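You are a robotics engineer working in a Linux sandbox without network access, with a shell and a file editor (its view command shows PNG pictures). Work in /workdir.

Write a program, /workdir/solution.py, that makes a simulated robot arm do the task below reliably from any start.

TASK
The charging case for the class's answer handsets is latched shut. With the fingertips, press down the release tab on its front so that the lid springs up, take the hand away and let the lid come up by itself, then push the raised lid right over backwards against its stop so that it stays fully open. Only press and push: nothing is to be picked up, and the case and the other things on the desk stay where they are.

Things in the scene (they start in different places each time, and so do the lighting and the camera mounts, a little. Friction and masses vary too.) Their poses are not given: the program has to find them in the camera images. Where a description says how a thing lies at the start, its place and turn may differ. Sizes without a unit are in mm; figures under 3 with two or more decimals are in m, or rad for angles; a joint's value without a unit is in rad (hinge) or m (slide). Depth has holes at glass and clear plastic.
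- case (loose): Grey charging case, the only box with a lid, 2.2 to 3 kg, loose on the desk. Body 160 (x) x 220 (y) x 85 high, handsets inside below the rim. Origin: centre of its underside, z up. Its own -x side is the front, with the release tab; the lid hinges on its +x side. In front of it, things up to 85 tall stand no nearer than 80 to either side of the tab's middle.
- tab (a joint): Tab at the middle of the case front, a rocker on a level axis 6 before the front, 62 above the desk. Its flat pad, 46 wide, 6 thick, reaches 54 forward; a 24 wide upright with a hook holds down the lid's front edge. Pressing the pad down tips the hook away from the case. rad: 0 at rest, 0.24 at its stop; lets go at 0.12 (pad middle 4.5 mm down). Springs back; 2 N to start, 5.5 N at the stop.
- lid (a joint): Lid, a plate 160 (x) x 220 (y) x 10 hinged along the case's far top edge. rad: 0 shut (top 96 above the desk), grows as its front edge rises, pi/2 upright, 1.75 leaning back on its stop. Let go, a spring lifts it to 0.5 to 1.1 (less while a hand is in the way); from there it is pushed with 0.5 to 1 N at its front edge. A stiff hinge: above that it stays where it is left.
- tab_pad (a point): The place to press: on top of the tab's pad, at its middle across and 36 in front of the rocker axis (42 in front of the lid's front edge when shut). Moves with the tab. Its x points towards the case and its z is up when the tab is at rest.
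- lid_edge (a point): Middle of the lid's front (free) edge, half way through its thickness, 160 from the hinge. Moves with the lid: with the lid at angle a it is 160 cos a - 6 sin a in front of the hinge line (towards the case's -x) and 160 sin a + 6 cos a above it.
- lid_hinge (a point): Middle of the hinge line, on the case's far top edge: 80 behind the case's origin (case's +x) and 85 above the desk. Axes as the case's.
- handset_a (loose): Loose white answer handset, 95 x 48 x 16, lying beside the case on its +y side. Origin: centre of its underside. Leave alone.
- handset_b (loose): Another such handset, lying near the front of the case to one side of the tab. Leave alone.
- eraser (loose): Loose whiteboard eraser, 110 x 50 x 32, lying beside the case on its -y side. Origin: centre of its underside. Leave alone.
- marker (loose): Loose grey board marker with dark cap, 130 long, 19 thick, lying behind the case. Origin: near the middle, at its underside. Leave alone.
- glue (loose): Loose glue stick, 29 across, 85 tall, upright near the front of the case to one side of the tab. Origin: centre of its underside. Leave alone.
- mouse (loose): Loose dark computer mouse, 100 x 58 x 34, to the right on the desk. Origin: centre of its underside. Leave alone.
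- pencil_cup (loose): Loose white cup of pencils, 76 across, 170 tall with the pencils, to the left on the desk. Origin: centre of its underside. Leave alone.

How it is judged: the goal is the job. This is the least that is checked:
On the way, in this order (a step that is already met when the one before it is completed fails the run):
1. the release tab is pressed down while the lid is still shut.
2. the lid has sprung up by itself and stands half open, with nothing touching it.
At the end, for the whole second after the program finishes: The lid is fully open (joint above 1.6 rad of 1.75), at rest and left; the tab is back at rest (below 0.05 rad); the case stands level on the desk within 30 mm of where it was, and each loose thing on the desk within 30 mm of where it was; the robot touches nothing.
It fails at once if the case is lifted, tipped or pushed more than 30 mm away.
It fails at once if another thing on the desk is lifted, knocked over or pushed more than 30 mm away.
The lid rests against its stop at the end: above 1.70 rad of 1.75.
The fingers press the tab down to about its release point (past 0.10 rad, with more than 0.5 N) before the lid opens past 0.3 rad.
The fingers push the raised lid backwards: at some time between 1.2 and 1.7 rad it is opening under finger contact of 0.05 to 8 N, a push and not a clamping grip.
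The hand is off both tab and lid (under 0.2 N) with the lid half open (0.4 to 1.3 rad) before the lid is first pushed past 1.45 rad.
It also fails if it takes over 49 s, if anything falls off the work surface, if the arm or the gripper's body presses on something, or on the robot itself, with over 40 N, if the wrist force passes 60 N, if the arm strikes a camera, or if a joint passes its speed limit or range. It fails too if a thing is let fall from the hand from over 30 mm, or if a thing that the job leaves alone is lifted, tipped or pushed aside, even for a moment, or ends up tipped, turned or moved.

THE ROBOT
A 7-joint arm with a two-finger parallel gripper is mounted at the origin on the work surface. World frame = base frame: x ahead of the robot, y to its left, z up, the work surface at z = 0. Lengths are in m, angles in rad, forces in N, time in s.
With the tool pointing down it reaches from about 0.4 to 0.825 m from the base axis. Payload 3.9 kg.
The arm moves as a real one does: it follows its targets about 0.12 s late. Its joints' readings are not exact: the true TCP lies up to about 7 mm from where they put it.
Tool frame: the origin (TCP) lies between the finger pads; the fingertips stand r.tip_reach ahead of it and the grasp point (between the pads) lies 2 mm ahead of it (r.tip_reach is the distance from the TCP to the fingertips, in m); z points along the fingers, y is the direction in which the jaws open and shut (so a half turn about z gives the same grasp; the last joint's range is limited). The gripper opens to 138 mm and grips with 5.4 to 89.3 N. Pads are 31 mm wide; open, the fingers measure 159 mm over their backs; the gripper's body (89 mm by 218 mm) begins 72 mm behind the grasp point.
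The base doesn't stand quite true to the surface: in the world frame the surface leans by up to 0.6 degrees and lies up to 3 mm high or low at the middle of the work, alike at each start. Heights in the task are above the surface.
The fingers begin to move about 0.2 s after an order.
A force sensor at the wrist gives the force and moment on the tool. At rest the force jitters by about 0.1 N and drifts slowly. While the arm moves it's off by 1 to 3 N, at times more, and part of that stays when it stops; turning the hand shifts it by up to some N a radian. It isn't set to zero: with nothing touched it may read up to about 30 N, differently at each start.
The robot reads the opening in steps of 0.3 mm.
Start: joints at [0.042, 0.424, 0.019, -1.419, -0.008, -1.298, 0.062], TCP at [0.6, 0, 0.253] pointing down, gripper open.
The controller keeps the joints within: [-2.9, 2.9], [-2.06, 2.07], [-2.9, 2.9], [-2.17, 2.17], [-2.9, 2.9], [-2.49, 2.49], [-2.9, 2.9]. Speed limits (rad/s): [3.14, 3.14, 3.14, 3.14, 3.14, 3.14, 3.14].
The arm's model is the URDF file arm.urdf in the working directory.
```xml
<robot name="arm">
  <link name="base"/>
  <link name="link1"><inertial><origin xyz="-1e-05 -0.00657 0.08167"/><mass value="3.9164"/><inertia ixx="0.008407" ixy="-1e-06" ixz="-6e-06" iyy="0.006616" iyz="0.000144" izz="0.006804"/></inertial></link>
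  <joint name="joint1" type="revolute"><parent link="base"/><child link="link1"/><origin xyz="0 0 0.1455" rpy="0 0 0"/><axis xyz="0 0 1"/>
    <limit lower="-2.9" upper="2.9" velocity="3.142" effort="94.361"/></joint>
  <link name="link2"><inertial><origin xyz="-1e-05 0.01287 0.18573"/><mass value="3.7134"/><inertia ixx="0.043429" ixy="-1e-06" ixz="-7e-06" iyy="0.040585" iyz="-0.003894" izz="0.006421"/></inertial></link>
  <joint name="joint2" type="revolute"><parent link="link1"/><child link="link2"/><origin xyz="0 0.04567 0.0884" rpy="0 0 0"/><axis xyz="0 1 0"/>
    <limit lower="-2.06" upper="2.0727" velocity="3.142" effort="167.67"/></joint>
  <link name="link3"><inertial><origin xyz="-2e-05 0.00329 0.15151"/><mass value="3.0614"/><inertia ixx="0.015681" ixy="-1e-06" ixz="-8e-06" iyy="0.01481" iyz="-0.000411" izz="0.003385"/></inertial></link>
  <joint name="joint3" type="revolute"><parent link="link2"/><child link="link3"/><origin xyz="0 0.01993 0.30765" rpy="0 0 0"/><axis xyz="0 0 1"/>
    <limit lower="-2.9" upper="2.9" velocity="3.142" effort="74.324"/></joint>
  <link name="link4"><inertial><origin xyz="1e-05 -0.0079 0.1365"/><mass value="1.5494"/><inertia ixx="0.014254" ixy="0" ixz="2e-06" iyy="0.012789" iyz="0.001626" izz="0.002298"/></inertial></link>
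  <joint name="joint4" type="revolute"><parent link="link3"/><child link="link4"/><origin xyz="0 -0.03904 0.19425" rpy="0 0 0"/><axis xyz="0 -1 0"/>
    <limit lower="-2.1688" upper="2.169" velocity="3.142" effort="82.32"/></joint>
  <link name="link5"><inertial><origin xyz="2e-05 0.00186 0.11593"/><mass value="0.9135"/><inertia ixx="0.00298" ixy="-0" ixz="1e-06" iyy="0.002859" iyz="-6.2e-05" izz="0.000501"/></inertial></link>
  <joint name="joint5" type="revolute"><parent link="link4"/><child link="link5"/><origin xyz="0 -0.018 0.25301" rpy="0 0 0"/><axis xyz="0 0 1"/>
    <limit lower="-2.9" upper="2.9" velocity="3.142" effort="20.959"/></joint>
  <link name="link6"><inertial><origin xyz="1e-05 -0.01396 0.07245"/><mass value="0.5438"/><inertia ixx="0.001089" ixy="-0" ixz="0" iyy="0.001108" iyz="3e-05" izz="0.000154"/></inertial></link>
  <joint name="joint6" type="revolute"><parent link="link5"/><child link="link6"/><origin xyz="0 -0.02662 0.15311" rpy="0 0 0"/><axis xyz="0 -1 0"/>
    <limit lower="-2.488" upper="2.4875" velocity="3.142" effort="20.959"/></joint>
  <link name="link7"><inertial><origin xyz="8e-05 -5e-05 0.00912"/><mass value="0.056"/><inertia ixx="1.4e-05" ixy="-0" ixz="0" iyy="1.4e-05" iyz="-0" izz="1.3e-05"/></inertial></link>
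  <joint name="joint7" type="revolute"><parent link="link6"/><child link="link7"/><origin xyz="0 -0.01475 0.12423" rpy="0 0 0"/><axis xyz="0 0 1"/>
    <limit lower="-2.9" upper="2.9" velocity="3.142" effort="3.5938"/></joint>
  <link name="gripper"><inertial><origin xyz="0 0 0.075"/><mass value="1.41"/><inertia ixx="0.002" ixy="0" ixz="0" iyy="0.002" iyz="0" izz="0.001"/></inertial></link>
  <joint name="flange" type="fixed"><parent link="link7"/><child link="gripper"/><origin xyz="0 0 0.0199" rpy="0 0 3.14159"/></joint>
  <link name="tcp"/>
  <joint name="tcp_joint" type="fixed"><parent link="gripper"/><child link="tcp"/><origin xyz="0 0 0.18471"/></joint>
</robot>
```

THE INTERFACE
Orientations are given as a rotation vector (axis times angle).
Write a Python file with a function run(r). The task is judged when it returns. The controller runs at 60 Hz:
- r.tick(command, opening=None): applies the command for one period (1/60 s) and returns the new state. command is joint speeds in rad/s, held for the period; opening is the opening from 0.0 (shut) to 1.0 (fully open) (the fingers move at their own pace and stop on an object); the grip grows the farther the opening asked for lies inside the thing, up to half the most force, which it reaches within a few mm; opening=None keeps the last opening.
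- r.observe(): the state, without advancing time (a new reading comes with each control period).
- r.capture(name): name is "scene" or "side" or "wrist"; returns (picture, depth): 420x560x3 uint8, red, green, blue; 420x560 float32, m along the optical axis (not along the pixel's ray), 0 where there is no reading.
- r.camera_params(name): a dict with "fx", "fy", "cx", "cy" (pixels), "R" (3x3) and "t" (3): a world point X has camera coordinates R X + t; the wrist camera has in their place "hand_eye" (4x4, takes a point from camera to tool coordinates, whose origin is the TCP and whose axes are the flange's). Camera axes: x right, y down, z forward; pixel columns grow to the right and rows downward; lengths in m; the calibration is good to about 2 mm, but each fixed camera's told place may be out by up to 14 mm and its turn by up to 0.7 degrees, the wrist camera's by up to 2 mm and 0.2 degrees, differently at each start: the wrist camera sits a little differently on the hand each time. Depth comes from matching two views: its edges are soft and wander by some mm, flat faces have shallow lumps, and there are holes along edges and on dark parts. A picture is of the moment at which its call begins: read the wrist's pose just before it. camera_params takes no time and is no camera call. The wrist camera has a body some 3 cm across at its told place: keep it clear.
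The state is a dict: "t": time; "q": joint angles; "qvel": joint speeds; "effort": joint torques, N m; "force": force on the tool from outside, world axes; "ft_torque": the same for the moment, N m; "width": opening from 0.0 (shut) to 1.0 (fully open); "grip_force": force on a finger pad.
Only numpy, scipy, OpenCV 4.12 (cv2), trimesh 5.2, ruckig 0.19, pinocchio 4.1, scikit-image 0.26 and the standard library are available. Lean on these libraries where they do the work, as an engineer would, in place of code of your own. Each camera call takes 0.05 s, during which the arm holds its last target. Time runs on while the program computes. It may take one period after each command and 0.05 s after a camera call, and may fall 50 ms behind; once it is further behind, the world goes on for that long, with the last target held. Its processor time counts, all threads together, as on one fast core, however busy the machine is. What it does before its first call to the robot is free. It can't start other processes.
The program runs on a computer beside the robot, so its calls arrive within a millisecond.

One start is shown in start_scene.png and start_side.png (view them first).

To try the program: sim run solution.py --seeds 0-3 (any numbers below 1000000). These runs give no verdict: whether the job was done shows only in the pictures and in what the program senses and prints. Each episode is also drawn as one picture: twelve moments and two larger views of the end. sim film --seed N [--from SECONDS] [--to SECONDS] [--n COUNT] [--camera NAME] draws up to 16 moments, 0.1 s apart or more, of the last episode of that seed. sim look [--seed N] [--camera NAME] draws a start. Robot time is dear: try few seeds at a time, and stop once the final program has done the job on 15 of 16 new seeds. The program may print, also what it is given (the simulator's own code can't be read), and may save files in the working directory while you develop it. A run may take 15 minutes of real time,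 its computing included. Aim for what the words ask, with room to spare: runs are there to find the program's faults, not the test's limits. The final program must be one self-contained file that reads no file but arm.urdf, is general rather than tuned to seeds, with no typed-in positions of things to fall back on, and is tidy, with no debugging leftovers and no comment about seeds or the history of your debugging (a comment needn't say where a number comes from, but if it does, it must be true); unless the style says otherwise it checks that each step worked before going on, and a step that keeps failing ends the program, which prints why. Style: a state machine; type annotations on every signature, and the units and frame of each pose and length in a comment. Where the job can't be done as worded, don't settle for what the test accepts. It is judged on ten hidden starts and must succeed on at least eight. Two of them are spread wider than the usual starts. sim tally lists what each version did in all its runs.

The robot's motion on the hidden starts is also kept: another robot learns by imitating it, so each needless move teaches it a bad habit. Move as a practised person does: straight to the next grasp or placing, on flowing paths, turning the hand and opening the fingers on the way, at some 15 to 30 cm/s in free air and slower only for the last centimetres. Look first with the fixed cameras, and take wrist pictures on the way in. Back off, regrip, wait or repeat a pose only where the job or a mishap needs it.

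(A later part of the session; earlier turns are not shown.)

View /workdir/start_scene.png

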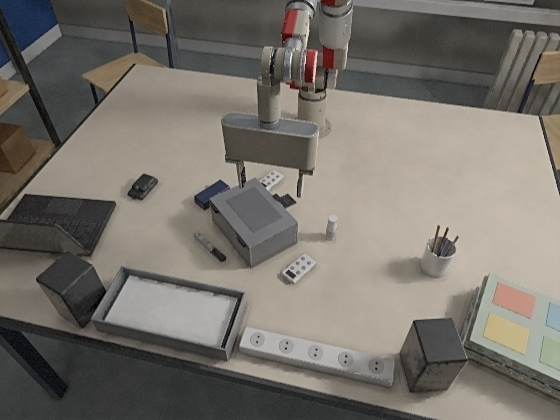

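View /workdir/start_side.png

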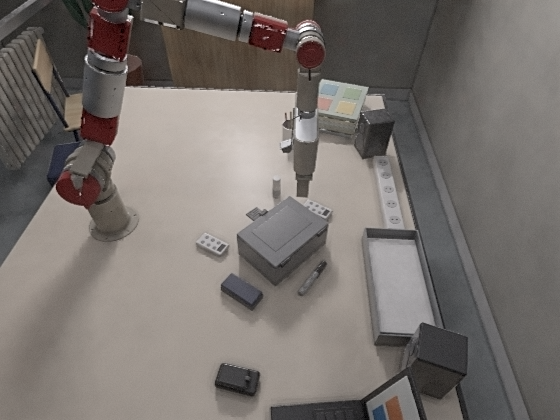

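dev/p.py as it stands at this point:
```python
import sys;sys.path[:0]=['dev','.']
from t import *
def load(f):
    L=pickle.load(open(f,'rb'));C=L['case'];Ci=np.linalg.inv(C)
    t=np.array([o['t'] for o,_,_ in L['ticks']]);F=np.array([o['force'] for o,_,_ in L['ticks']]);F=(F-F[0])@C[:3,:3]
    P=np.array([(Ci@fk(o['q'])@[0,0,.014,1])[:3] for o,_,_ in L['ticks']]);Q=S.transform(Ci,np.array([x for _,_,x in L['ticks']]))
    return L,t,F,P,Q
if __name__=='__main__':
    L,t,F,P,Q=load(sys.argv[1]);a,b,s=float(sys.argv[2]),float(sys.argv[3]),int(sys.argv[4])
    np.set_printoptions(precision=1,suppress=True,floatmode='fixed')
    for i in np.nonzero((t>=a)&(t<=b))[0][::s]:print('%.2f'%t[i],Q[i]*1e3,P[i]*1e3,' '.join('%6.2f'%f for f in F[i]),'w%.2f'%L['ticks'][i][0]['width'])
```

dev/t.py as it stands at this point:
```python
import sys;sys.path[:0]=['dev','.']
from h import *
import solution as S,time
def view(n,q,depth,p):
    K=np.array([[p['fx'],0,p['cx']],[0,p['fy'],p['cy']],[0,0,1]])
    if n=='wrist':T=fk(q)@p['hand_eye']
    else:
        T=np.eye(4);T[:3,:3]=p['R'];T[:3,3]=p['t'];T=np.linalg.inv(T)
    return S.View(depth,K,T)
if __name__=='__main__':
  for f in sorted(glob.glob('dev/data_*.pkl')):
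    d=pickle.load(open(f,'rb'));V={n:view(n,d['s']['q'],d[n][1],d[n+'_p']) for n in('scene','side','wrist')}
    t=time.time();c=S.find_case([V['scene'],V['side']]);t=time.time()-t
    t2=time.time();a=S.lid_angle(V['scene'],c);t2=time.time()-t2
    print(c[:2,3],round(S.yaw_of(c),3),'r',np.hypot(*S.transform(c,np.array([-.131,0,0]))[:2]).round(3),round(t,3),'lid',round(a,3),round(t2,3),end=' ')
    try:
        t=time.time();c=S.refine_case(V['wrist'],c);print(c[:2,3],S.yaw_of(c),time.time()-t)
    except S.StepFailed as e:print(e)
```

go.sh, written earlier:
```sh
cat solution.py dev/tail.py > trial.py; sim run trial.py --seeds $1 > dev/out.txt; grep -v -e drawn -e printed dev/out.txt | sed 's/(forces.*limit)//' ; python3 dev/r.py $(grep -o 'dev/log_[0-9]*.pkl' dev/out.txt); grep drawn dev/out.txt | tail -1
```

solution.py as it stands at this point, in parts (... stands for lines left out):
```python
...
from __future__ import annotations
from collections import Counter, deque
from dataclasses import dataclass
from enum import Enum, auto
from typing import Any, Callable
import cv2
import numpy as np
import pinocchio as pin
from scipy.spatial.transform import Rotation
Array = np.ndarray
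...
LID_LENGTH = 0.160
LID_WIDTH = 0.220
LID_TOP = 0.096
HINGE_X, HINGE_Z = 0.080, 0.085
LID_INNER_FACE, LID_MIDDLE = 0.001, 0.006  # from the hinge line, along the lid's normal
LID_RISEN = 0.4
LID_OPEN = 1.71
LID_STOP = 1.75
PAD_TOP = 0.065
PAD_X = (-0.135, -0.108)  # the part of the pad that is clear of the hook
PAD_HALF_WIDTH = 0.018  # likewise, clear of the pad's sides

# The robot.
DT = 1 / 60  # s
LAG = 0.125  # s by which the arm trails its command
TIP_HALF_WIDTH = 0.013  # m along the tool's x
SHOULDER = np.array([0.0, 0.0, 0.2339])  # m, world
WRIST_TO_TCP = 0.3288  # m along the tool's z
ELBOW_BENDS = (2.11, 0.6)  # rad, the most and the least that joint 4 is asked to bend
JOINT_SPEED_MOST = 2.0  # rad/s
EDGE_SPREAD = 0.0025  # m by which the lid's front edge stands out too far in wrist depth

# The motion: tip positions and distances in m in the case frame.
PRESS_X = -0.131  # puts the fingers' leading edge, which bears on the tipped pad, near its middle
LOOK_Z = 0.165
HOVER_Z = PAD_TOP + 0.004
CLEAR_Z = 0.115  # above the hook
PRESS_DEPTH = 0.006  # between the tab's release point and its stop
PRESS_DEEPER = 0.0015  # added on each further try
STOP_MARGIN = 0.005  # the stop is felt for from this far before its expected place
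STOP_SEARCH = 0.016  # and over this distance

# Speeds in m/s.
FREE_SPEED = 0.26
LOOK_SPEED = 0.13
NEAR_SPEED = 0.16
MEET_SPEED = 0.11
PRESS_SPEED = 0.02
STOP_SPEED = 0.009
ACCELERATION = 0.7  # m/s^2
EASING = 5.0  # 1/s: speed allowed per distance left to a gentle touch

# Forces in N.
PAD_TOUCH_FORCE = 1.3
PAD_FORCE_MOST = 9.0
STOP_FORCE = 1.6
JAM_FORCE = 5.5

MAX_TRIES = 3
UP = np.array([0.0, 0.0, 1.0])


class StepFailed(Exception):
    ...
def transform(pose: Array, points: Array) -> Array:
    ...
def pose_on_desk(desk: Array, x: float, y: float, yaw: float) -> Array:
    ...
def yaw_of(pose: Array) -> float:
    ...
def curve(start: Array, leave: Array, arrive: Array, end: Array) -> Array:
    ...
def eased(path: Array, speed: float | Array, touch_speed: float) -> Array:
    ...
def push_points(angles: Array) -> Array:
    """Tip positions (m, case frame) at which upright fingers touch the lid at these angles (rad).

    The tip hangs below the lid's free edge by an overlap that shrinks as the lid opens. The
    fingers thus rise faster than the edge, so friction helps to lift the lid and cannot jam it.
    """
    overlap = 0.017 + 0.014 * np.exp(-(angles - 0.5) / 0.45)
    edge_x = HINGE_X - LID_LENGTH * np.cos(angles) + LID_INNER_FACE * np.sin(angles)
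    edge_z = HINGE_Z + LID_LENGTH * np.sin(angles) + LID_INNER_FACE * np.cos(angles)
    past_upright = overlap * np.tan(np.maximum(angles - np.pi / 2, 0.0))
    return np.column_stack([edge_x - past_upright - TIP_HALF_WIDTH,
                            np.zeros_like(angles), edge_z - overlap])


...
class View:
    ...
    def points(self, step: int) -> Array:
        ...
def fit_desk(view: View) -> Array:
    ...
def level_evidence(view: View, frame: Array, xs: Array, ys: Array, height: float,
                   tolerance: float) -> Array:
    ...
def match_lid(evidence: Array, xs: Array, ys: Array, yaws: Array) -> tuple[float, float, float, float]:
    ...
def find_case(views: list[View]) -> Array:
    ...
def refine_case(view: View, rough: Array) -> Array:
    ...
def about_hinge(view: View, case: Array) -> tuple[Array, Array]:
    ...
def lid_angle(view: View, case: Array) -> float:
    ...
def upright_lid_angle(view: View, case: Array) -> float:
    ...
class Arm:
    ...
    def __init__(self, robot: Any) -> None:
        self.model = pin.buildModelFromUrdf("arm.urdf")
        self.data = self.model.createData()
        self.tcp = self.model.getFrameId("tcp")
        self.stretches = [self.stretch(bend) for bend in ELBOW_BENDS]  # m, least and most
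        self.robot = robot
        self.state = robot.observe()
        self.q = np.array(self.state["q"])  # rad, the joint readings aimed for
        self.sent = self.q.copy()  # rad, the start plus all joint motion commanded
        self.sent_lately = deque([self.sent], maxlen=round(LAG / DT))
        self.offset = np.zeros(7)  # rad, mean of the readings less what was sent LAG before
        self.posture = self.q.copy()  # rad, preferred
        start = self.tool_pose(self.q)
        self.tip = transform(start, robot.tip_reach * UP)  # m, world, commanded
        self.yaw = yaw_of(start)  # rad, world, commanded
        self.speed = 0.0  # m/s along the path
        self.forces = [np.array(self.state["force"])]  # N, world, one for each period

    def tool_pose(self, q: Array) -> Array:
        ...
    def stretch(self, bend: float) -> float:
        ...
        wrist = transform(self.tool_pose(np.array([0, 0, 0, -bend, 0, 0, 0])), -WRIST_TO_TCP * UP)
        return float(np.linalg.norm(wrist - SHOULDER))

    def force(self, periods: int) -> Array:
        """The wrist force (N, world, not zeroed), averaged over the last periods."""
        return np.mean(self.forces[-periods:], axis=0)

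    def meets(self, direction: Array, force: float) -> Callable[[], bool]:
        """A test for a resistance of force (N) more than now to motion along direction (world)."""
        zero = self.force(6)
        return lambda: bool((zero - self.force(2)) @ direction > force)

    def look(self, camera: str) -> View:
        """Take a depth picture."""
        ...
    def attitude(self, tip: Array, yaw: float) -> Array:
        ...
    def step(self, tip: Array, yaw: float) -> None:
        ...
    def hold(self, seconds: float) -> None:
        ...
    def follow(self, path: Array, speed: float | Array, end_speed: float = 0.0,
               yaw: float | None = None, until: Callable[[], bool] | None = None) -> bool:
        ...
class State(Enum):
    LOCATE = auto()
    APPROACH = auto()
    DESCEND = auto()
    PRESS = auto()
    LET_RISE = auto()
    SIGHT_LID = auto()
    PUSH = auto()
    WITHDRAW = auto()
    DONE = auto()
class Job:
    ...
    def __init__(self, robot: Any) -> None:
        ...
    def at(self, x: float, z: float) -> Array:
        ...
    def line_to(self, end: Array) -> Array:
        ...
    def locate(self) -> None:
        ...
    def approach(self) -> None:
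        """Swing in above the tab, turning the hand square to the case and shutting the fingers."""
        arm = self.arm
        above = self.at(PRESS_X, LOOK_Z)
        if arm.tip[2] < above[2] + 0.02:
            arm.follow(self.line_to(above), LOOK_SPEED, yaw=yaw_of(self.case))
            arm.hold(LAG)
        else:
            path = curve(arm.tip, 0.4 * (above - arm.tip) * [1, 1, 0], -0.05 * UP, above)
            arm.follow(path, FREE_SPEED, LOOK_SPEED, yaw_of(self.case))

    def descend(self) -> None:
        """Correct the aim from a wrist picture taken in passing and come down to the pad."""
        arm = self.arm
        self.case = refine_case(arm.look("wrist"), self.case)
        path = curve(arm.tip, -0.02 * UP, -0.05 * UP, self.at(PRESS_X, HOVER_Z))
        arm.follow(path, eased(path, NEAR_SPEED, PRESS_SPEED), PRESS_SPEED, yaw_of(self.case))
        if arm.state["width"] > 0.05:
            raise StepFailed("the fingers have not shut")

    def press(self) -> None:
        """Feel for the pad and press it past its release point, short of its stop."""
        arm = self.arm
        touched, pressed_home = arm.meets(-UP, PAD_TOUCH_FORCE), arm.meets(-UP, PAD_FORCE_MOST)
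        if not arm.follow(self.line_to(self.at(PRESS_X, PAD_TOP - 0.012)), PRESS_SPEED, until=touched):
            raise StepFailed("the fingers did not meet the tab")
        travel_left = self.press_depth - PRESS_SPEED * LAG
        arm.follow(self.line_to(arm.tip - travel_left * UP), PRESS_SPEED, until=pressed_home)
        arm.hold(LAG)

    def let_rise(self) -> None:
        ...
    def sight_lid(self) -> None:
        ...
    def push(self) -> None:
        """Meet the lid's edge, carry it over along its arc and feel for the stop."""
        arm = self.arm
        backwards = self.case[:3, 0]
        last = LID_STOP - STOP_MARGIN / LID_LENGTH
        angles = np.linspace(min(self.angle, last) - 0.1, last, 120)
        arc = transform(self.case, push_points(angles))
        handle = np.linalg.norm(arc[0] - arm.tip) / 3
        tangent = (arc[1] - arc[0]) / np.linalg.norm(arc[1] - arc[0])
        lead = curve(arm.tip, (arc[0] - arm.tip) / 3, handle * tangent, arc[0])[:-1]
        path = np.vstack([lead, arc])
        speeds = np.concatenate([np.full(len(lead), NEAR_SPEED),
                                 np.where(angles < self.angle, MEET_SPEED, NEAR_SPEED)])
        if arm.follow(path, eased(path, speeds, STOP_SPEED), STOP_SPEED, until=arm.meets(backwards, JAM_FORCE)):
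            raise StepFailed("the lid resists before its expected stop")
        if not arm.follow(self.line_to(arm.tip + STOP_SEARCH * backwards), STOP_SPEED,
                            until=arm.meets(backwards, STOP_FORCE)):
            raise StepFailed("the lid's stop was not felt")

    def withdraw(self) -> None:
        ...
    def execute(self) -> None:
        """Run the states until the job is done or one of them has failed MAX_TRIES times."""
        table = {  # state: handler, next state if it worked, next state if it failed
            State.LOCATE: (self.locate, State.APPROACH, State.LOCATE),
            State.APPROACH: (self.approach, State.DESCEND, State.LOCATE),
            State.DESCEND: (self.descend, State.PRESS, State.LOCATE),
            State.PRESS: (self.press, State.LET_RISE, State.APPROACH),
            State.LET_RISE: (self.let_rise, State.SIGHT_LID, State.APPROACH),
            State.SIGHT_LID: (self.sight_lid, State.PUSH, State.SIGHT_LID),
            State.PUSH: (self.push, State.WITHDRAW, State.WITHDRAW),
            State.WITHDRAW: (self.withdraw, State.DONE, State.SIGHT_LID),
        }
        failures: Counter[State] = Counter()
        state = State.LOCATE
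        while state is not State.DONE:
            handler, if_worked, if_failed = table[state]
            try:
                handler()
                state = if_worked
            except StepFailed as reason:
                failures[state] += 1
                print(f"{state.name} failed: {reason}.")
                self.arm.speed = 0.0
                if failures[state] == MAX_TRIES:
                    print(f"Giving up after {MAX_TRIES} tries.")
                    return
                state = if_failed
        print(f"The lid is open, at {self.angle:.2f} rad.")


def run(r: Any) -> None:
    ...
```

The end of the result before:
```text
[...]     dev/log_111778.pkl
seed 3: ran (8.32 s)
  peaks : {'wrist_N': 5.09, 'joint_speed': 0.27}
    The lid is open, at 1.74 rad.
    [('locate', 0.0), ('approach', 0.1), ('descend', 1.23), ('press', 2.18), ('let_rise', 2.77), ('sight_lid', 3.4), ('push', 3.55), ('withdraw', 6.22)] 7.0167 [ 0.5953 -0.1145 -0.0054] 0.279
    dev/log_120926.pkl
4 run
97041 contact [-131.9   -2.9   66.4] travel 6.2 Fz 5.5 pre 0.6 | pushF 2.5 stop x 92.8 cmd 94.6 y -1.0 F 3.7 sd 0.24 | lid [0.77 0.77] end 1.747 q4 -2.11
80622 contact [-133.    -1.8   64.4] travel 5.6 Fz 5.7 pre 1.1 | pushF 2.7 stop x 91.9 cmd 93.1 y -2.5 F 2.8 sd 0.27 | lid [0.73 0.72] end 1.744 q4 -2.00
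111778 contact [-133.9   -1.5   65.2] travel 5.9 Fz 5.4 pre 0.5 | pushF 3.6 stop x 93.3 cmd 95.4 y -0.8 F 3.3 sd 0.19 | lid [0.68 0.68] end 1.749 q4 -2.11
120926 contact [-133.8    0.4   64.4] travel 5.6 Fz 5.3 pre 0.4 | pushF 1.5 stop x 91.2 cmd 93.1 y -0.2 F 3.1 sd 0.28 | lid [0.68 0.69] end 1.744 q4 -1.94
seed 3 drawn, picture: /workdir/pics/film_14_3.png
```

```bash
cd /workdir; python3 dev/p.py dev/log_80622.pkl 2.0 2.7 1; echo; python3 dev/p.py dev/log_111778.pkl 3.3 6.6 3
```

View /workdir/pics/film_14_3.png

```text
2.00 [-130.9    0.1   78.8] [-129.7    1.1   90.0]  -0.11   0.21  -0.61 w0.00
2.02 [-130.9    0.1   77.7] [-129.9    1.1   88.1]  -0.32   0.37  -0.47 w0.00
2.03 [-130.9    0.0   76.7] [-130.1    1.1   86.4]   0.05   0.53  -0.25 w0.00
2.05 [-130.9    0.0   75.7] [-130.3    1.1   84.7]  -0.01   0.53  -0.09 w0.00
2.07 [-131.0    0.0   74.9] [-130.5    1.1   83.1]  -0.34   0.40  -0.51 w0.00
2.08 [-131.0    0.0   74.1] [-130.7    1.0   81.6]   0.56   0.66  -0.53 w0.00
2.10 [-131.0    0.0   73.3] [-131.0    0.9   80.1]   0.05   0.33  -0.28 w0.00
2.12 [-131.0    0.0   72.7] [-131.2    0.9   78.8]  -0.23   0.25  -0.66 w0.00
2.13 [-131.0    0.0   72.1] [-131.4    0.8   77.5]  -0.65   0.76  -0.45 w0.00
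2.15 [-131.0    0.0   71.5] [-131.6    0.7   76.3]  -0.15   0.66  -0.63 w0.00
2.17 [-131.0    0.0   71.0] [-131.8    0.7   75.2]   0.03   0.79  -0.82 w0.00
2.18 [-131.0    0.0   70.5] [-131.9    0.6   74.2]   0.08   0.73  -0.87 w0.00
2.20 [-131.0    0.0   70.1] [-132.1    0.4   73.3]   0.19   0.54  -0.82 w0.00
2.22 [-131.0    0.0   69.6] [-132.2    0.2   72.4]   0.10   0.13  -0.65 w0.00
2.23 [-131.0    0.0   69.3] [-132.3   -0.0   71.6]   0.63   0.11  -0.40 w0.00
2.25 [-131.0    0.0   69.0] [-132.4   -0.3   70.9]   0.47   0.18  -0.36 w0.00
2.27 [-131.0    0.0   68.7] [-132.5   -0.5   70.2]   0.37   0.05   0.06 w0.00
2.28 [-131.0    0.0   68.3] [-132.6   -0.7   69.6]   0.40   0.31   0.05 w0.00
2.30 [-131.0    0.0   68.0] [-132.6   -0.9   69.0]   0.42   0.41  -0.23 w0.00
2.32 [-131.0    0.0   67.7] [-132.7   -1.0   68.5]   0.24   0.45   0.05 w0.00
2.33 [-131.0    0.0   67.3] [-132.7   -1.1   68.0]  -0.21   0.13   0.05 w0.00
2.35 [-131.0    0.0   67.0] [-132.8   -1.3   67.6]   0.02   0.25  -0.03 w0.00
2.37 [-131.0   -0.0   66.7] [-132.8   -1.4   67.1]   0.26   0.16  -0.13 w0.00
2.38 [-131.0    0.0   66.3] [-132.8   -1.4   66.7]   0.17   0.34  -0.04 w0.00
2.40 [-131.0    0.0   66.0] [-132.9   -1.5   66.3]  -0.12   0.23   0.35 w0.00
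2.42 [-131.0   -0.0   65.7] [-132.9   -1.6   65.9]   0.00   0.24   0.14 w0.00
2.43 [-131.0    0.0   65.3] [-132.9   -1.7   65.5]  -0.40   0.23  -0.02 w0.00
2.45 [-131.0    0.0   65.0] [-133.0   -1.7   65.1]  -0.07   0.30   0.10 w0.00
2.47 [-131.0    0.0   64.7] [-133.0   -1.8   64.7]  -0.19   0.03   0.13 w0.00
2.48 [-131.0    0.0   64.3] [-133.0   -1.8   64.4]  -0.46   1.02   1.59 w0.00
2.50 [-131.0    0.0   64.0] [-133.0   -1.8   64.1]  -0.46   0.85   2.23 w0.00
2.52 [-131.0   -0.0   63.7] [-133.1   -1.8   63.9]  -0.74   0.68   2.74 w0.00
2.53 [-131.0   -0.0   63.3] [-133.1   -1.8   63.6]  -0.49   0.86   2.85 w0.00
2.55 [-131.0   -0.0   63.0] [-133.1   -1.8   63.3]  -0.60   0.80   2.78 w0.00
2.57 [-131.0   -0.0   62.7] [-133.1   -1.9   62.9]  -0.73   1.08   2.72 w0.00
2.58 [-131.0   -0.0   62.3] [-133.1   -1.9   62.6]  -0.66   1.33   3.18 w0.00
2.60 [-131.0   -0.0   62.0] [-133.1   -1.9   62.2]  -0.73   1.06   2.95 w0.00
2.62 [-131.0   -0.0   61.7] [-133.1   -1.9   61.9]  -0.40   0.86   3.67 w0.00
2.63 [-131.0   -0.0   61.3] [-133.1   -1.9   61.6]  -0.63   0.84   3.66 w0.00
2.65 [-131.0   -0.0   61.0] [-133.1   -1.9   61.3]  -0.61   1.07   4.05 w0.00
2.67 [-131.0   -0.0   60.7] [-133.1   -1.9   60.9]  -0.71   1.05   4.08 w0.00
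2.68 [-131.0   -0.0   60.6] [-133.1   -1.9   60.6]  -0.54   0.78   4.23 w0.00
2.70 [-131.0   -0.0   60.5] [-133.1   -1.9   60.3]  -0.81   0.98   4.37 w0.00

3.30 [-131.0   -0.0  115.0] [-134.1   -0.9  110.9]   0.75  -0.56   0.51 w0.00
3.35 [-131.0   -0.0  115.0] [-133.4   -0.1  111.8]   1.22  -0.52   0.39 w0.00
3.45 [-130.8   -0.0  115.1] [-133.9   -0.0  112.3]  -0.04  -0.26  -0.23 w0.00
3.50 [-129.2   -0.0  115.8] [-133.7   -0.2  112.6]   0.15  -0.33  -0.25 w0.00
3.55 [-126.0   -0.0  117.1] [-133.3   -0.1  113.2]   0.19  -0.19  -0.66 w0.00
3.60 [-121.0   -0.0  118.7] [-132.5   -0.2  115.0]  -0.13  -0.15  -0.44 w0.00
3.65 [-114.2   -0.0  120.6] [-129.5   -0.4  117.3]  -1.91  -1.04  -0.29 w0.00
3.70 [-106.5   -0.0  122.6] [-123.1   -0.7  119.5]  -0.40   0.14   0.21 w0.00
3.75 [-98.7  -0.0 124.6] [-116.1   -2.0  121.6]  -0.64  -0.29   0.57 w0.00
3.80 [-91.1  -0.0 126.9] [-108.9   -2.7  123.5]   0.13   0.13   0.58 w0.00
3.85 [-83.6  -0.0 129.7] [-101.4   -3.1  125.5]  -0.18  -0.08   0.63 w0.00
3.90 [-76.6  -0.0 133.6] [-93.9  -3.3 127.9]   0.07   0.02  -0.13 w0.00
3.95 [-70.8  -0.0 138.6] [-86.5  -3.3 130.9]   0.69   0.04  -0.35 w0.00
4.00 [-66.8  -0.0 143.8] [-79.1  -3.3 134.8]   0.89   0.54  -0.65 w0.00
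4.05 [-64.1  -0.0 148.6] [-71.7  -3.3 139.4]   3.58  -0.93  -1.34 w0.00
4.10 [-61.3  -0.0 153.3] [-67.4  -3.3 144.4]   0.95  -0.62   0.03 w0.00
4.15 [-58.2  -0.0 157.9] [-64.7  -3.3 149.0]  -0.56  -0.20   0.04 w0.00
4.20 [-54.7  -0.0 162.9] [-61.9  -2.9 153.4]  -0.30   0.00   0.06 w0.00
4.25 [-50.0  -0.0 169.0] [-59.1  -2.4 157.8]   0.22   0.05  -0.65 w0.00
4.30 [-44.9  -0.0 175.1] [-56.0  -2.0 162.9]   0.44  -0.13  -0.80 w0.00
4.35 [-39.4  -0.0 180.9] [-52.8  -1.8 168.6]  -0.36   0.04  -0.52 w0.00
4.40 [-33.6  -0.0 186.4] [-48.3  -1.7 174.2]  -0.88  -0.09  -0.72 w0.00
4.45 [-27.6  -0.0 191.7] [-42.5  -1.6 180.0]   0.16   0.51  -0.15 w0.00
4.50 [-21.3  -0.0 196.6] [-36.7  -1.5 185.5]  -0.90   0.94   0.66 w0.00
4.55 [-14.8  -0.0 201.2] [-30.7  -1.5 190.7]  -0.09   0.08  -0.34 w0.00
4.60 [ -8.0  -0.0 205.5] [-24.4  -1.5 195.6]   0.01  -0.26   0.01 w0.00
4.65 [ -1.0  -0.0 209.4] [-17.8  -1.5 200.1]  -0.06  -0.70   0.16 w0.00
4.70 [  6.2   0.0 212.9] [-11.1  -1.5 204.4]  -0.25  -0.61   0.43 w0.00
4.75 [ 13.6  -0.0 216.0] [ -4.1  -1.5 208.2]  -0.02  -0.07  -0.24 w0.00
4.80 [ 21.1  -0.0 218.8] [  3.1  -1.5 211.7]   0.14   0.21  -0.45 w0.00
4.85 [ 28.7  -0.0 221.1] [ 10.4  -1.4 214.8]   0.05   0.29  -0.71 w0.00
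4.90 [ 36.5  -0.0 223.0] [ 18.0  -1.4 217.5]  -0.42  -0.25  -0.46 w0.00
4.95 [ 44.3  -0.0 224.6] [ 25.6  -1.4 219.8]  -0.41   0.04  -0.72 w0.00
5.00 [ 52.2  -0.0 225.7] [ 33.4  -1.4 221.7]  -0.68  -0.02  -1.73 w0.00
5.05 [ 60.2  -0.0 226.4] [ 41.2  -1.3 223.2]  -0.95   0.05  -0.55 w0.00
5.10 [ 66.9  -0.0 226.7] [ 49.1  -1.3 224.3]   0.42  -0.67  -1.01 w0.00
5.15 [ 72.2  -0.0 226.7] [ 56.7  -1.3 224.9]  -0.18  -0.46  -0.12 w0.00
5.20 [ 76.3  -0.0 226.5] [ 63.2  -1.3 225.2]   0.35   0.19  -0.54 w0.00
5.25 [ 79.5  -0.0 226.3] [ 68.7  -1.2 225.3]   0.61   0.29   0.23 w0.00
5.30 [ 82.0  -0.0 226.1] [ 73.1  -1.2 225.1]  -0.14   0.29  -0.12 w0.00
5.35 [ 83.9  -0.0 225.9] [ 76.8  -1.2 224.9]  -0.06  -0.01   0.41 w0.00
5.40 [ 85.4  -0.0 225.7] [ 79.7  -1.2 224.6]  -0.21   0.15   0.44 w0.00
5.45 [ 86.6  -0.0 225.5] [ 81.9  -1.1 224.3]   0.02  -0.48   0.23 w0.00
5.50 [ 87.5   0.0 225.4] [ 83.5  -1.1 224.0]  -0.87  -0.36   0.21 w0.00
5.55 [ 88.2  -0.0 225.3] [ 85.0  -1.0 223.8]  -0.35  -0.49   0.26 w0.00
5.60 [ 88.8  -0.0 225.2] [ 86.2  -1.0 223.6]  -0.23  -0.03   0.36 w0.00
5.65 [ 89.2  -0.0 225.2] [ 87.1  -1.0 223.4]  -0.20  -0.15   0.08 w0.00
5.70 [ 89.7  -0.0 225.2] [ 87.8  -1.0 223.3]  -0.10  -0.47   0.62 w0.00
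5.75 [ 90.1  -0.0 225.2] [ 88.4  -1.0 223.3]  -0.31  -0.82   0.31 w0.00
5.80 [ 90.6  -0.0 225.2] [ 88.9  -1.0 223.2]  -0.26  -0.62   0.30 w0.00
5.85 [ 91.0  -0.0 225.2] [ 89.4  -1.0 223.1]  -0.59  -0.80   0.15 w0.00
5.90 [ 91.5   0.0 225.2] [ 89.9  -1.0 223.1]  -0.48  -0.38   0.01 w0.00
5.95 [ 91.9  -0.0 225.2] [ 90.4  -1.0 223.0]  -0.72  -0.24  -0.31 w0.00
6.00 [ 92.4  -0.0 225.2] [ 90.8  -1.0 223.0]  -0.45  -0.36  -0.48 w0.00
6.05 [ 92.8  -0.0 225.2] [ 91.3  -1.0 223.0]  -0.95  -0.14  -0.21 w0.00
6.10 [ 93.3  -0.0 225.2] [ 91.8  -0.9 223.0]  -0.43  -0.12  -0.49 w0.00
6.15 [ 93.7  -0.0 225.2] [ 92.3  -0.8 223.1]  -0.42   0.06  -0.45 w0.00
6.20 [ 94.2  -0.0 225.2] [ 92.8  -0.8 223.1]  -0.04  -0.14  -0.60 w0.00
6.25 [ 94.6  -0.0 225.2] [ 93.2  -0.8 223.1]  -0.89  -0.56  -0.39 w0.00
6.30 [ 95.1  -0.0 225.2] [ 93.2  -0.8 223.1]  -1.38  -0.46  -0.18 w0.00
6.35 [ 95.5  -0.0 225.2] [ 93.3  -0.8 223.1]  -2.69  -0.12   0.57 w0.00
6.40 [ 94.4   0.0 225.5] [ 93.3  -0.8 223.1]  -3.87  -0.46   1.18 w0.00
6.45 [ 91.5   0.0 226.2] [ 93.3  -0.8 223.1]  -3.53  -0.47   0.38 w0.00
6.50 [ 87.0   0.0 227.3] [ 93.3  -0.8 223.1]  -3.71  -0.51   0.55 w0.00
6.55 [ 80.8   0.0 228.8] [ 93.1  -0.8 223.1]   0.79  -0.05  -0.80 w0.00
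6.60 [ 73.2   0.0 230.8] [ 92.9  -1.0 223.8]   5.55  -0.57  -2.86 w0.00
```

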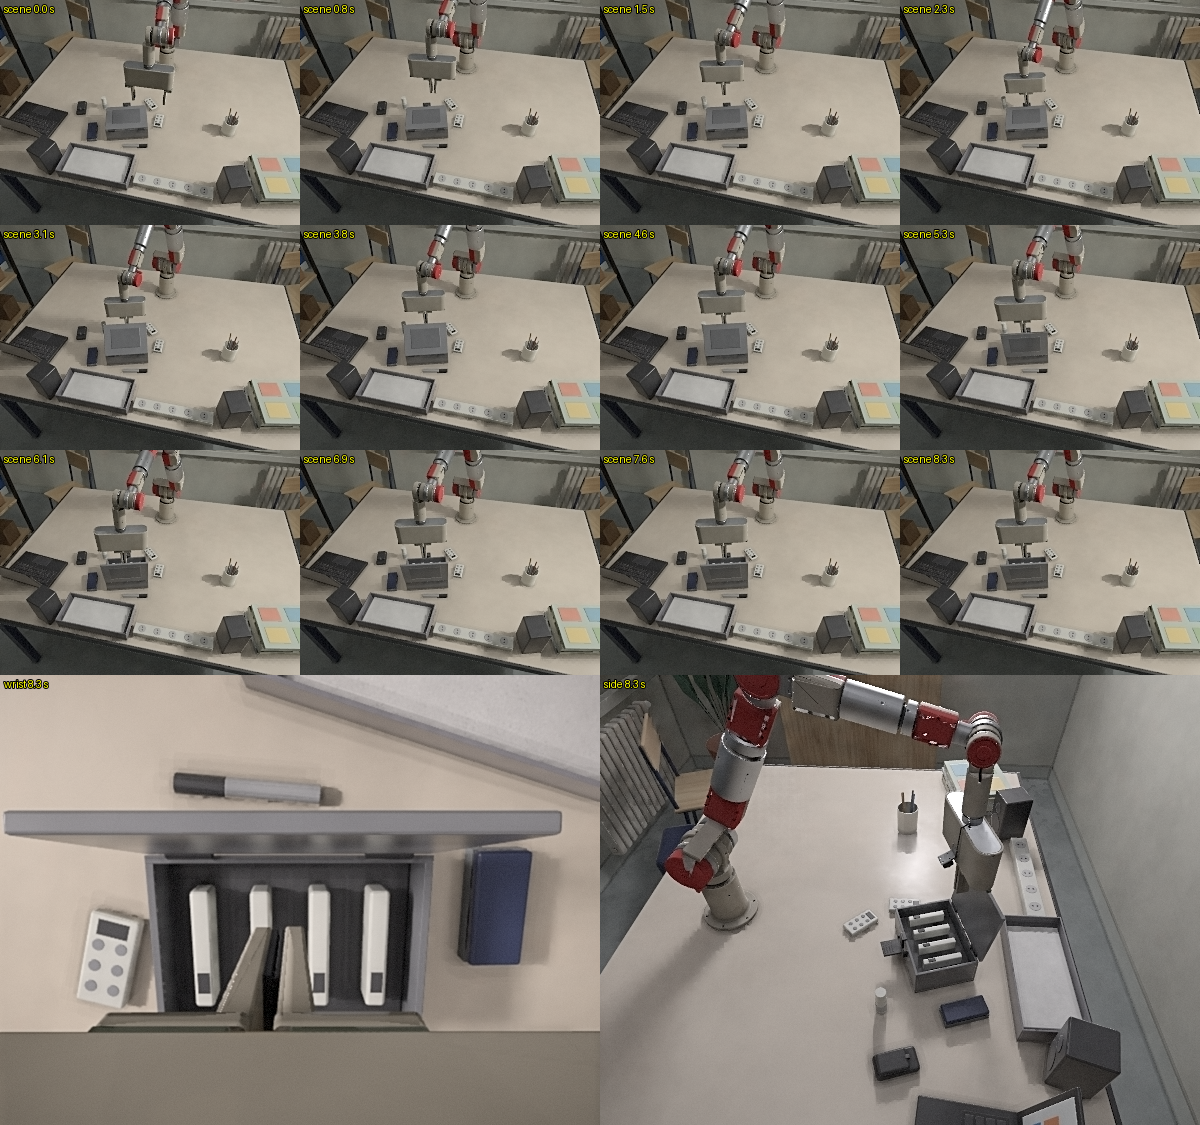

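```bash
cd /workdir; cat > dev/l.py <<'E'
import sys;sys.path[:0]=['dev','.']
from p import *
np.set_printoptions(precision=1,suppress=True,floatmode='fixed',linewidth=200)
for f in glob.glob('dev/log_*'):
    L,t,F,P,Q=load(f);q=np.array([o['q'] for o,_,_ in L['ticks']]);c=L['caps'][0][1]['q']+np.cumsum([c for _,c,_ in L['ticks']],0)/60
    for lag in (7,8,9):
        e=q-np.array([np.interp(t-lag/60,t,x) for x in c.T]).T
        print(lag,*[(e[:n].sum(0)/(n+15)*1e3-[-4.3,0,-6.7,.3,-2.9,.3,-2.5]) for n in(125,180,330)])
    n,o,cc,p=L['caps'][2];X=S.transform(np.linalg.inv(L['case']),view(n,o['q'],cc[1],p).points(1));k=(abs(X[:,1])<.008)&(X[:,0]>-.11)&(X[:,0]<-.06)&(X[:,2]<.13)
    print('hook',np.percentile(X[k,2],[80,95,99])*1e3, X[k&(X[:,2]>.095),0].min())
E
python3 dev/l.py
```

```text
7 [ 0.1 -3.8  3.6  4.9 -0.4 -0.3  1.5] [-0.2 -2.5  2.5  3.2 -0.1 -0.4  0.5] [ 0.1 -2.4  0.4  1.4  0.0 -1.5  0.3]
8 [ 1.0 -4.6  3.5  0.1 -0.3  3.4  1.4] [ 0.4 -3.4  2.4 -0.2 -0.0  1.9  0.4] [ 0.3 -2.2  0.6  1.6 -0.0 -1.5  0.3]
9 [ 1.8 -5.4  3.4 -4.8 -0.2  7.2  1.2] [ 1.0 -4.4  2.3 -3.5  0.1  4.3  0.3] [ 0.4 -2.0  0.8  1.9 -0.1 -1.6  0.3]
hook [100.4 101.5 102.1] -0.09047029286962288
7 [ 0.8 -3.7  2.0  4.8 -0.6 -0.8  1.4] [ 0.3 -2.5  1.6  3.4 -0.3 -0.6  0.6] [ 0.8 -2.1  0.2  1.5  0.0 -1.3  0.2]
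8 [ 2.7 -4.5  1.6 -0.0 -0.4  2.9  7.0] [ 1.6 -3.4  1.3 -0.0 -0.2  1.8  4.6] [ 0.7 -2.2  0.1  1.3  0.1 -1.2  1.6]
9 [ 4.6 -5.2  1.3 -4.8 -0.1  6.6 12.5] [ 3.0 -4.2  1.0 -3.4 -0.0  4.3  8.6] [ 0.5 -2.2  0.0  1.2  0.1 -1.1  3.0]
hook [100.9 102.0 102.5] -0.08940444723039548
7 [ 1.8 -3.3  0.7  3.7  1.7  0.3  1.4] [ 1.4 -2.3  0.7  2.6  1.1  0.1  0.6] [ 0.0 -2.8 -1.0  0.6  1.5 -1.2  0.2]
8 [ 4.2 -3.6  1.0 -0.3  1.5  3.8  2.9] [ 3.0 -2.6  0.9 -0.2  1.0  2.5  1.7] [ 0.7 -2.3 -0.7  1.4  1.4 -1.5  0.7]
9 [ 6.5 -3.9  1.4 -4.2  1.3  7.4  4.5] [ 4.7 -2.9  1.1 -3.0  0.9  5.1  2.8] [ 1.4 -1.8 -0.4  2.2  1.2 -1.7  1.1]
hook [100.6 101.6 102.3] -0.09036316699822022
7 [ 0.3 -3.1  2.1  3.8 -0.8 -0.6  0.3] [ 0.1 -2.1  1.5  2.5 -0.6 -0.5  0.2] [-1.6 -2.0  0.8  0.8 -0.1 -1.4  0.2]
8 [-1.6 -3.1  1.7  0.2 -0.6  2.9 -4.0] [-1.2 -2.2  1.3  0.0 -0.4  1.8 -2.9] [-2.1 -1.5  1.0  1.5 -0.2 -1.6 -0.9]
9 [-3.5 -3.2  1.4 -3.3 -0.4  6.4 -8.2] [-2.6 -2.4  1.1 -2.5 -0.3  4.2 -5.9] [-2.6 -1.0  1.2  2.2 -0.3 -1.8 -2.0]
hook [100.6 101.7 102.3] -0.09115946435576538
```

```bash
cd /workdir; cat > dev/edit2.py <<'E'
s=open('solution.py').read()
def rep(a,b):
    global s
    assert s.count(a)==1,a
    s=s.replace(a,b)
rep("maxlen=round(LAG / DT))","maxlen=round(LAG / DT) + 1)")
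rep("LAG = 0.125 ","LAG = 0.13 ")
rep("HOVER_Z = PAD_TOP + 0.004\nCLEAR_Z = 0.115  # above the hook","SLOW_Z = PAD_TOP + 0.006  # from here the tip sinks steadily, so that the force reading settles\nFEEL_Z = PAD_TOP + 0.003\nCLEAR_Z = 0.120  # above the hook")
rep("self.at(PRESS_X, HOVER_Z))","self.at(PRESS_X, SLOW_Z))")
rep('''        touched, pressed_home =''','''        arm.follow(self.line_to(self.at(PRESS_X, FEEL_Z)), PRESS_SPEED, PRESS_SPEED)
        touched, pressed_home =''')
rep('''force: float) -> Callable[[], bool]:
        """A test for a resistance of force (N) more than now to motion along direction (world)."""''','''force: float, periods: int = 2) -> Callable[[], bool]:
        """A test for a resistance to motion along direction (world) that, averaged over periods,
        is greater by force (N) than it is now."""''')
rep("self.force(2)) @ direction","self.force(periods)) @ direction")
rep('''        if arm.follow(path, eased(path, speeds, STOP_SPEED), STOP_SPEED, until=arm.meets(backwards, JAM_FORCE)):''','''        jammed = arm.meets(backwards, JAM_FORCE, periods=5)
        if arm.follow(path, eased(path, speeds, STOP_SPEED), STOP_SPEED, until=jammed):''')
rep("JAM_FORCE = 5.5","JAM_FORCE = 5.0")
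rep("0.017 + 0.014 * np.exp(-(angles - 0.5) / 0.45)","0.017 + 0.010 * np.exp(-(angles - 0.5) / 0.35)")
rep('''        handle = np.linalg.norm(arc[0] - arm.tip) / 3
        tangent = (arc[1] - arc[0]) / np.linalg.norm(arc[1] - arc[0])
        lead = curve(arm.tip, (arc[0] - arm.tip) / 3, handle * tangent, arc[0])[:-1]
''','''        gap = arc[0] - arm.tip
        tangent = (arc[1] - arc[0]) / np.linalg.norm(arc[1] - arc[0])
        handle = min(np.linalg.norm(gap) / 3, 0.008 + abs(gap[2]))  # m, short enough not to dip to the hook
        lead = curve(arm.tip, gap / 3, handle * tangent, arc[0])[:-1]
''')
open('solution.py','w').write(s)
E
python3 dev/edit2.py
cat > dev/mock.py <<'E'
# kinematics-only check of extreme case poses and lid angles
import sys;sys.path[:0]=['dev','.']
from t import *
import itertools
class R:
    tip_reach=.014
    def __init__(s):s.q=np.array([0.042,0.424,0.019,-1.419,-0.008,-1.298,0.062]);s.t=0;s.log=[]
    def observe(s):
        T=fk(s.h[-8] if len(getattr(s,'h',[]))>8 else s.q);p=(np.linalg.inv(C)@T@[0,0,.014,1])[:3]
        F=np.zeros(3)
        if p[2]<.065:F[2]=3
        if p[0]>.092 and p[2]>.2 and s.t>3:F=-3*C[:3,0]
        return dict(t=s.t,q=s.h[-8] if len(getattr(s,'h',[]))>8 else s.q.copy(),force=F,width=0)
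    def tick(s,c,opening=None):
        s.q=s.q+c/60;s.h=getattr(s,'h',[])+[s.q];s.t+=1/60;s.log.append((s.q,c,j.arm.tip));return s.observe()
S.Arm.look=lambda s,n:None;S.find_case=lambda v:C;S.refine_case=lambda v,c:C;S.lid_angle=lambda v,c:A;S.upright_lid_angle=lambda v,c:1.75
S.print=lambda *a:None if 'is open' in a[0] else print(*a)
for (x,y),yaw,A in itertools.product([(.49,0),(.5,.28),(.69,-.28),(.69,.28)],(-1,0,1),(.5,1.1)):
    C=S.pose_on_desk(np.zeros(3),x,y,yaw);r=R();j=S.Job(r);j.execute()
    q=np.array([l[0] for l in r.log]);c=np.array([l[1] for l in r.log]);T=np.array([np.linalg.inv(C)@fk(a) for a in q]);tip=(T@[0,0,.014,1])[:,:3]
    err=np.linalg.norm(S.transform(C,tip)-[l[2] for l in r.log],axis=1).max()
    i=tip[:,2].argmin();rad=lambda p:min(np.hypot(*((T[i]@[p[0],yy,p[1],1])[[0,2]]-[.08,.085])) for yy in(-p[2],p[2]))
    k=(tip[:,0]>-.105)&(tip[:,0]<-.06)&(np.arange(len(q))>i)
    print(x,y,yaw,A,'t %.1f v %.2f err %.1f q4 %.2f %.2f q7 %.2f lean %.0f body %.0f cam %.0f hookz %.0f'%(r.t,abs(c).max(),err*1e3,q[:,3].min(),q[:,3].max(),abs(q[:,6]).max(),np.degrees(np.arccos(-T[:,2,2].max())),rad((.0445,-.07,.08))*1e3,rad((.085,-.15,.02))*1e3,tip[k,2].min()*1e3))
E
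python3 dev/mock.py; bash dev/go.sh 4-9
```

```text
0.49 0 -1 0.5 t 7.2 v 1.92 err 3.6 q4 -2.07 -1.42 q7 1.31 lean 0 body 175 cam 186 hookz 114
0.49 0 -1 1.1 t 6.9 v 1.92 err 3.6 q4 -2.07 -1.42 q7 1.31 lean 0 body 175 cam 186 hookz 140
0.49 0 0 0.5 t 7.2 v 0.71 err 3.8 q4 -2.11 -1.42 q7 0.09 lean 11 body 157 cam 152 hookz 114
0.49 0 0 1.1 t 7.0 v 0.71 err 3.9 q4 -2.11 -1.42 q7 0.09 lean 11 body 157 cam 152 hookz 139
0.49 0 1 0.5 t 7.2 v 1.90 err 3.7 q4 -2.09 -1.42 q7 1.17 lean 0 body 175 cam 186 hookz 114
0.49 0 1 1.1 t 6.9 v 1.90 err 3.7 q4 -2.09 -1.42 q7 1.17 lean 0 body 175 cam 186 hookz 140
0.5 0.28 -1 0.5 t 7.9 v 1.33 err 4.1 q4 -1.70 -1.42 q7 1.79 lean 0 body 174 cam 186 hookz 114
0.5 0.28 -1 1.1 t 7.7 v 1.33 err 4.1 q4 -1.70 -1.42 q7 1.79 lean 0 body 174 cam 186 hookz 139
0.5 0.28 0 0.5 t 7.7 v 0.56 err 3.9 q4 -2.03 -1.28 q7 0.77 lean 0 body 175 cam 186 hookz 114
0.5 0.28 0 1.1 t 7.5 v 0.56 err 3.9 q4 -2.03 -1.28 q7 0.77 lean 0 body 175 cam 186 hookz 139
0.5 0.28 1 0.5 t 7.3 v 0.98 err 3.6 q4 -2.04 -1.29 q7 0.50 lean 0 body 176 cam 187 hookz 114
0.5 0.28 1 1.1 t 7.1 v 0.98 err 3.6 q4 -2.04 -1.29 q7 0.50 lean 0 body 176 cam 187 hookz 140
0.69 -0.28 -1 0.5 t 7.1 v 1.38 err 3.7 q4 -1.49 -0.61 q7 0.72 lean 4 body 177 cam 187 hookz 115
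0.69 -0.28 -1 1.1 t 6.9 v 1.38 err 3.7 q4 -1.49 -0.61 q7 0.72 lean 4 body 177 cam 187 hookz 140
0.69 -0.28 0 0.5 t 7.4 v 0.88 err 3.8 q4 -1.56 -0.62 q7 0.42 lean 5 body 176 cam 186 hookz 115
0.69 -0.28 0 1.1 t 7.2 v 0.88 err 3.8 q4 -1.56 -0.62 q7 0.42 lean 5 body 176 cam 186 hookz 140
0.69 -0.28 1 0.5 t 7.8 v 1.27 err 4.2 q4 -1.42 -0.83 q7 1.47 lean 0 body 174 cam 186 hookz 115
0.69 -0.28 1 1.1 t 7.6 v 1.27 err 4.2 q4 -1.42 -0.83 q7 1.47 lean 0 body 174 cam 186 hookz 139
0.69 0.28 -1 0.5 t 7.8 v 1.27 err 4.2 q4 -1.42 -0.81 q7 1.59 lean 0 body 174 cam 185 hookz 115
0.69 0.28 -1 1.1 t 7.6 v 1.27 err 4.2 q4 -1.42 -0.81 q7 1.59 lean 0 body 174 cam 185 hookz 139
0.69 0.28 0 0.5 t 7.4 v 0.88 err 3.8 q4 -1.58 -0.63 q7 0.55 lean 5 body 176 cam 186 hookz 115
0.69 0.28 0 1.1 t 7.2 v 0.88 err 3.8 q4 -1.58 -0.63 q7 0.55 lean 5 body 176 cam 186 hookz 140
0.69 0.28 1 0.5 t 7.1 v 1.39 err 3.8 q4 -1.55 -0.64 q7 0.60 lean 4 body 177 cam 187 hookz 115
0.69 0.28 1 1.1 t 6.9 v 1.39 err 3.8 q4 -1.55 -0.65 q7 0.60 lean 4 body 177 cam 187 hookz 140
seed 4: ran (8.28 s)
  peaks : {'wrist_N': 5.47, 'joint_speed': 0.21}
    The lid is open, at 1.75 rad.
    [('locate', 0.0), ('approach', 0.1), ('descend', 1.3), ('press', 2.23), ('let_rise', 2.78), ('sight_lid', 3.43), ('push', 3.58), ('withdraw', 6.17)] 6.9833 [ 0.5268  0.1203 -0.0084] 0.175
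    dev/log_81164.pkl
seed 5: ran (8.28 s)
  peaks : {'wrist_N': 5.48, 'joint_speed': 0.33}
    The lid is open, at 1.75 rad.
    [('locate', 0.0), ('approach', 0.1), ('descend', 1.13), ('press', 2.05), ('let_rise', 2.77), ('sight_lid', 3.43), ('push', 3.58), ('withdraw', 6.17)] 6.9833 [ 0.5854  0.0859 -0.0052] -0.393
    dev/log_131826.pkl
seed 6: ran (8.23 s)
  peaks : {'wrist_N': 4.81, 'joint_speed': 0.34}
    The lid is open, at 1.75 rad.
    [('locate', 0.0), ('approach', 0.1), ('descend', 0.87), ('press', 1.8), ('let_rise', 2.57), ('sight_lid', 3.23), ('push', 3.38), ('withdraw', 6.12)] 6.9333 [ 0.6082  0.0479 -0.004 ] 0.401
    dev/log_93898.pkl
seed 7: ran (8.68 s)
  peaks : {'wrist_N': 5.56, 'joint_speed': 0.22}
    The lid is open, at 1.74 rad.
    [('locate', 0.0), ('approach', 0.1), ('descend', 1.52), ('press', 2.43), ('let_rise', 3.17), ('sight_lid', 3.83), ('push', 3.98), ('withdraw', 6.57)] 7.3833 [ 0.5771  0.2099 -0.006 ] -0.192
    dev/log_98821.pkl
seed 8: ran (8.55 s)
  peaks : {'wrist_N': 5.05, 'joint_speed': 0.21}
    The lid is open, at 1.75 rad.
    [('locate', 0.0), ('approach', 0.1), ('descend', 1.17), ('press', 2.08), ('let_rise', 2.85), ('sight_lid', 3.52), ('push', 3.67), ('withdraw', 6.43)] 7.25 [ 0.5483  0.0884 -0.0042] 0.087
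    dev/log_119608.pkl
seed 9: ran (8.23 s)
  peaks : {'wrist_N': 4.89, 'joint_speed': 0.36}
    The lid is open, at 1.75 rad.
    [('locate', 0.0), ('approach', 0.1), ('descend', 0.93), ('press', 1.85), ('let_rise', 2.58), ('sight_lid', 3.25), ('push', 3.4), ('withdraw', 6.12)] 6.9333 [ 0.6136  0.0182 -0.0044] 0.428
    dev/log_95568.pkl
6 run
81164 contact [-131.9   -0.7   68.1] travel 5.6 Fz 5.8 pre 0.4 | pushF 4.0 stop x 90.8 cmd 92.7 y -1.3 F 3.3 sd 0.15 | lid [0.76 0.76] end 1.746 q4 -2.12
131826 contact [-130.8   -2.3   64.3] travel 5.3 Fz 5.9 pre 0.4 | pushF 3.0 stop x 90.5 cmd 92.7 y -2.2 F 4.5 sd 0.16 | lid [0.8  0.81] end 1.747 q4 -1.96
93898 contact [-133.5   -1.5   63.7] travel 5.6 Fz 5.4 pre 0.8 | pushF 3.0 stop x 92.2 cmd 94.1 y -0.6 F 2.5 sd 0.16 | lid [0.8  0.83] end 1.748 q4 -1.96
98821 contact [-129.7   -3.3   65. ] travel 5.6 Fz 6.0 pre 1.0 | pushF 2.2 stop x 91.5 cmd 92.7 y -1.8 F 2.7 sd 0.25 | lid [0.83 0.83] end 1.743 q4 -1.91
119608 contact [-131.6   -1.5   63.5] travel 5.6 Fz 5.8 pre 0.7 | pushF 2.6 stop x 92.4 cmd 94.1 y -0.4 F 2.9 sd 0.22 | lid [0.66 0.66] end 1.747 q4 -2.11
95568 contact [-133.1   -1.1   64.3] travel 5.3 Fz 5.6 pre 0.6 | pushF 2.9 stop x 92.0 cmd 93.9 y -0.3 F 2.9 sd 0.20 | lid [0.79 0.8 ] end 1.749 q4 -1.94
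seed 9 drawn, picture: /workdir/pics/film_20_9.png
```

```bash
cd /workdir; python3 - <<'E'
s=open('solution.py').read()
def rep(a,b):
    global s
    assert s.count(a)==1,a
    s=s.replace(a,b)
rep("(self.press, State.LET_RISE, State.APPROACH)","(self.press, State.LET_RISE, State.LET_RISE)")
rep("        if arm.tip[2] < above[2] + 0.02:\n","        if arm.tip[2] < above[2] + 0.02:  # a further try, starting from near the tab\n")
open('solution.py','w').write(s)
E
cat solution.py - dev/tail.py > trial.py <<'E'
PRESS_DEPTH=0.0027
_p=Job.push
def _push(self):
    global STOP_MARGIN
    STOP_MARGIN=0.04 if self.angle<1.2 else 0.005
    _p(self)
Job.push=_push
E
sim run trial.py --seeds 10
```

```text
seed 10: ran (14.78 s)
  peaks (forces smoothed over 0.04 s; joint_speed as a share of its limit): {'wrist_N': 4.01, 'joint_speed': 0.23}
  printed:
    LET_RISE failed: the lid did not spring up.
    PUSH failed: the lid's stop was not felt.
    WITHDRAW failed: the lid stands at 1.61 rad, short of its stop.
    The lid is open, at 1.75 rad.
    [('locate', 0.0), ('approach', 0.1), ('descend', 1.0), ('press', 1.93), ('let_rise', 2.5), ('approach', 3.15), ('descend', 3.83), ('press', 4.83), ('let_rise', 5.5), ('sight_lid', 6.17), ('push', 6.32), ('withdraw', 10.1), ('sight_lid', 10.92), ('push', 11.07), ('withdraw', 12.67)] 13.4833 [ 0.5779 -0.0691 -0.0057] -0.358
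    dev/log_91775.pkl
seed 10 drawn, picture: /workdir/pics/film_21_10.png
1 run
```

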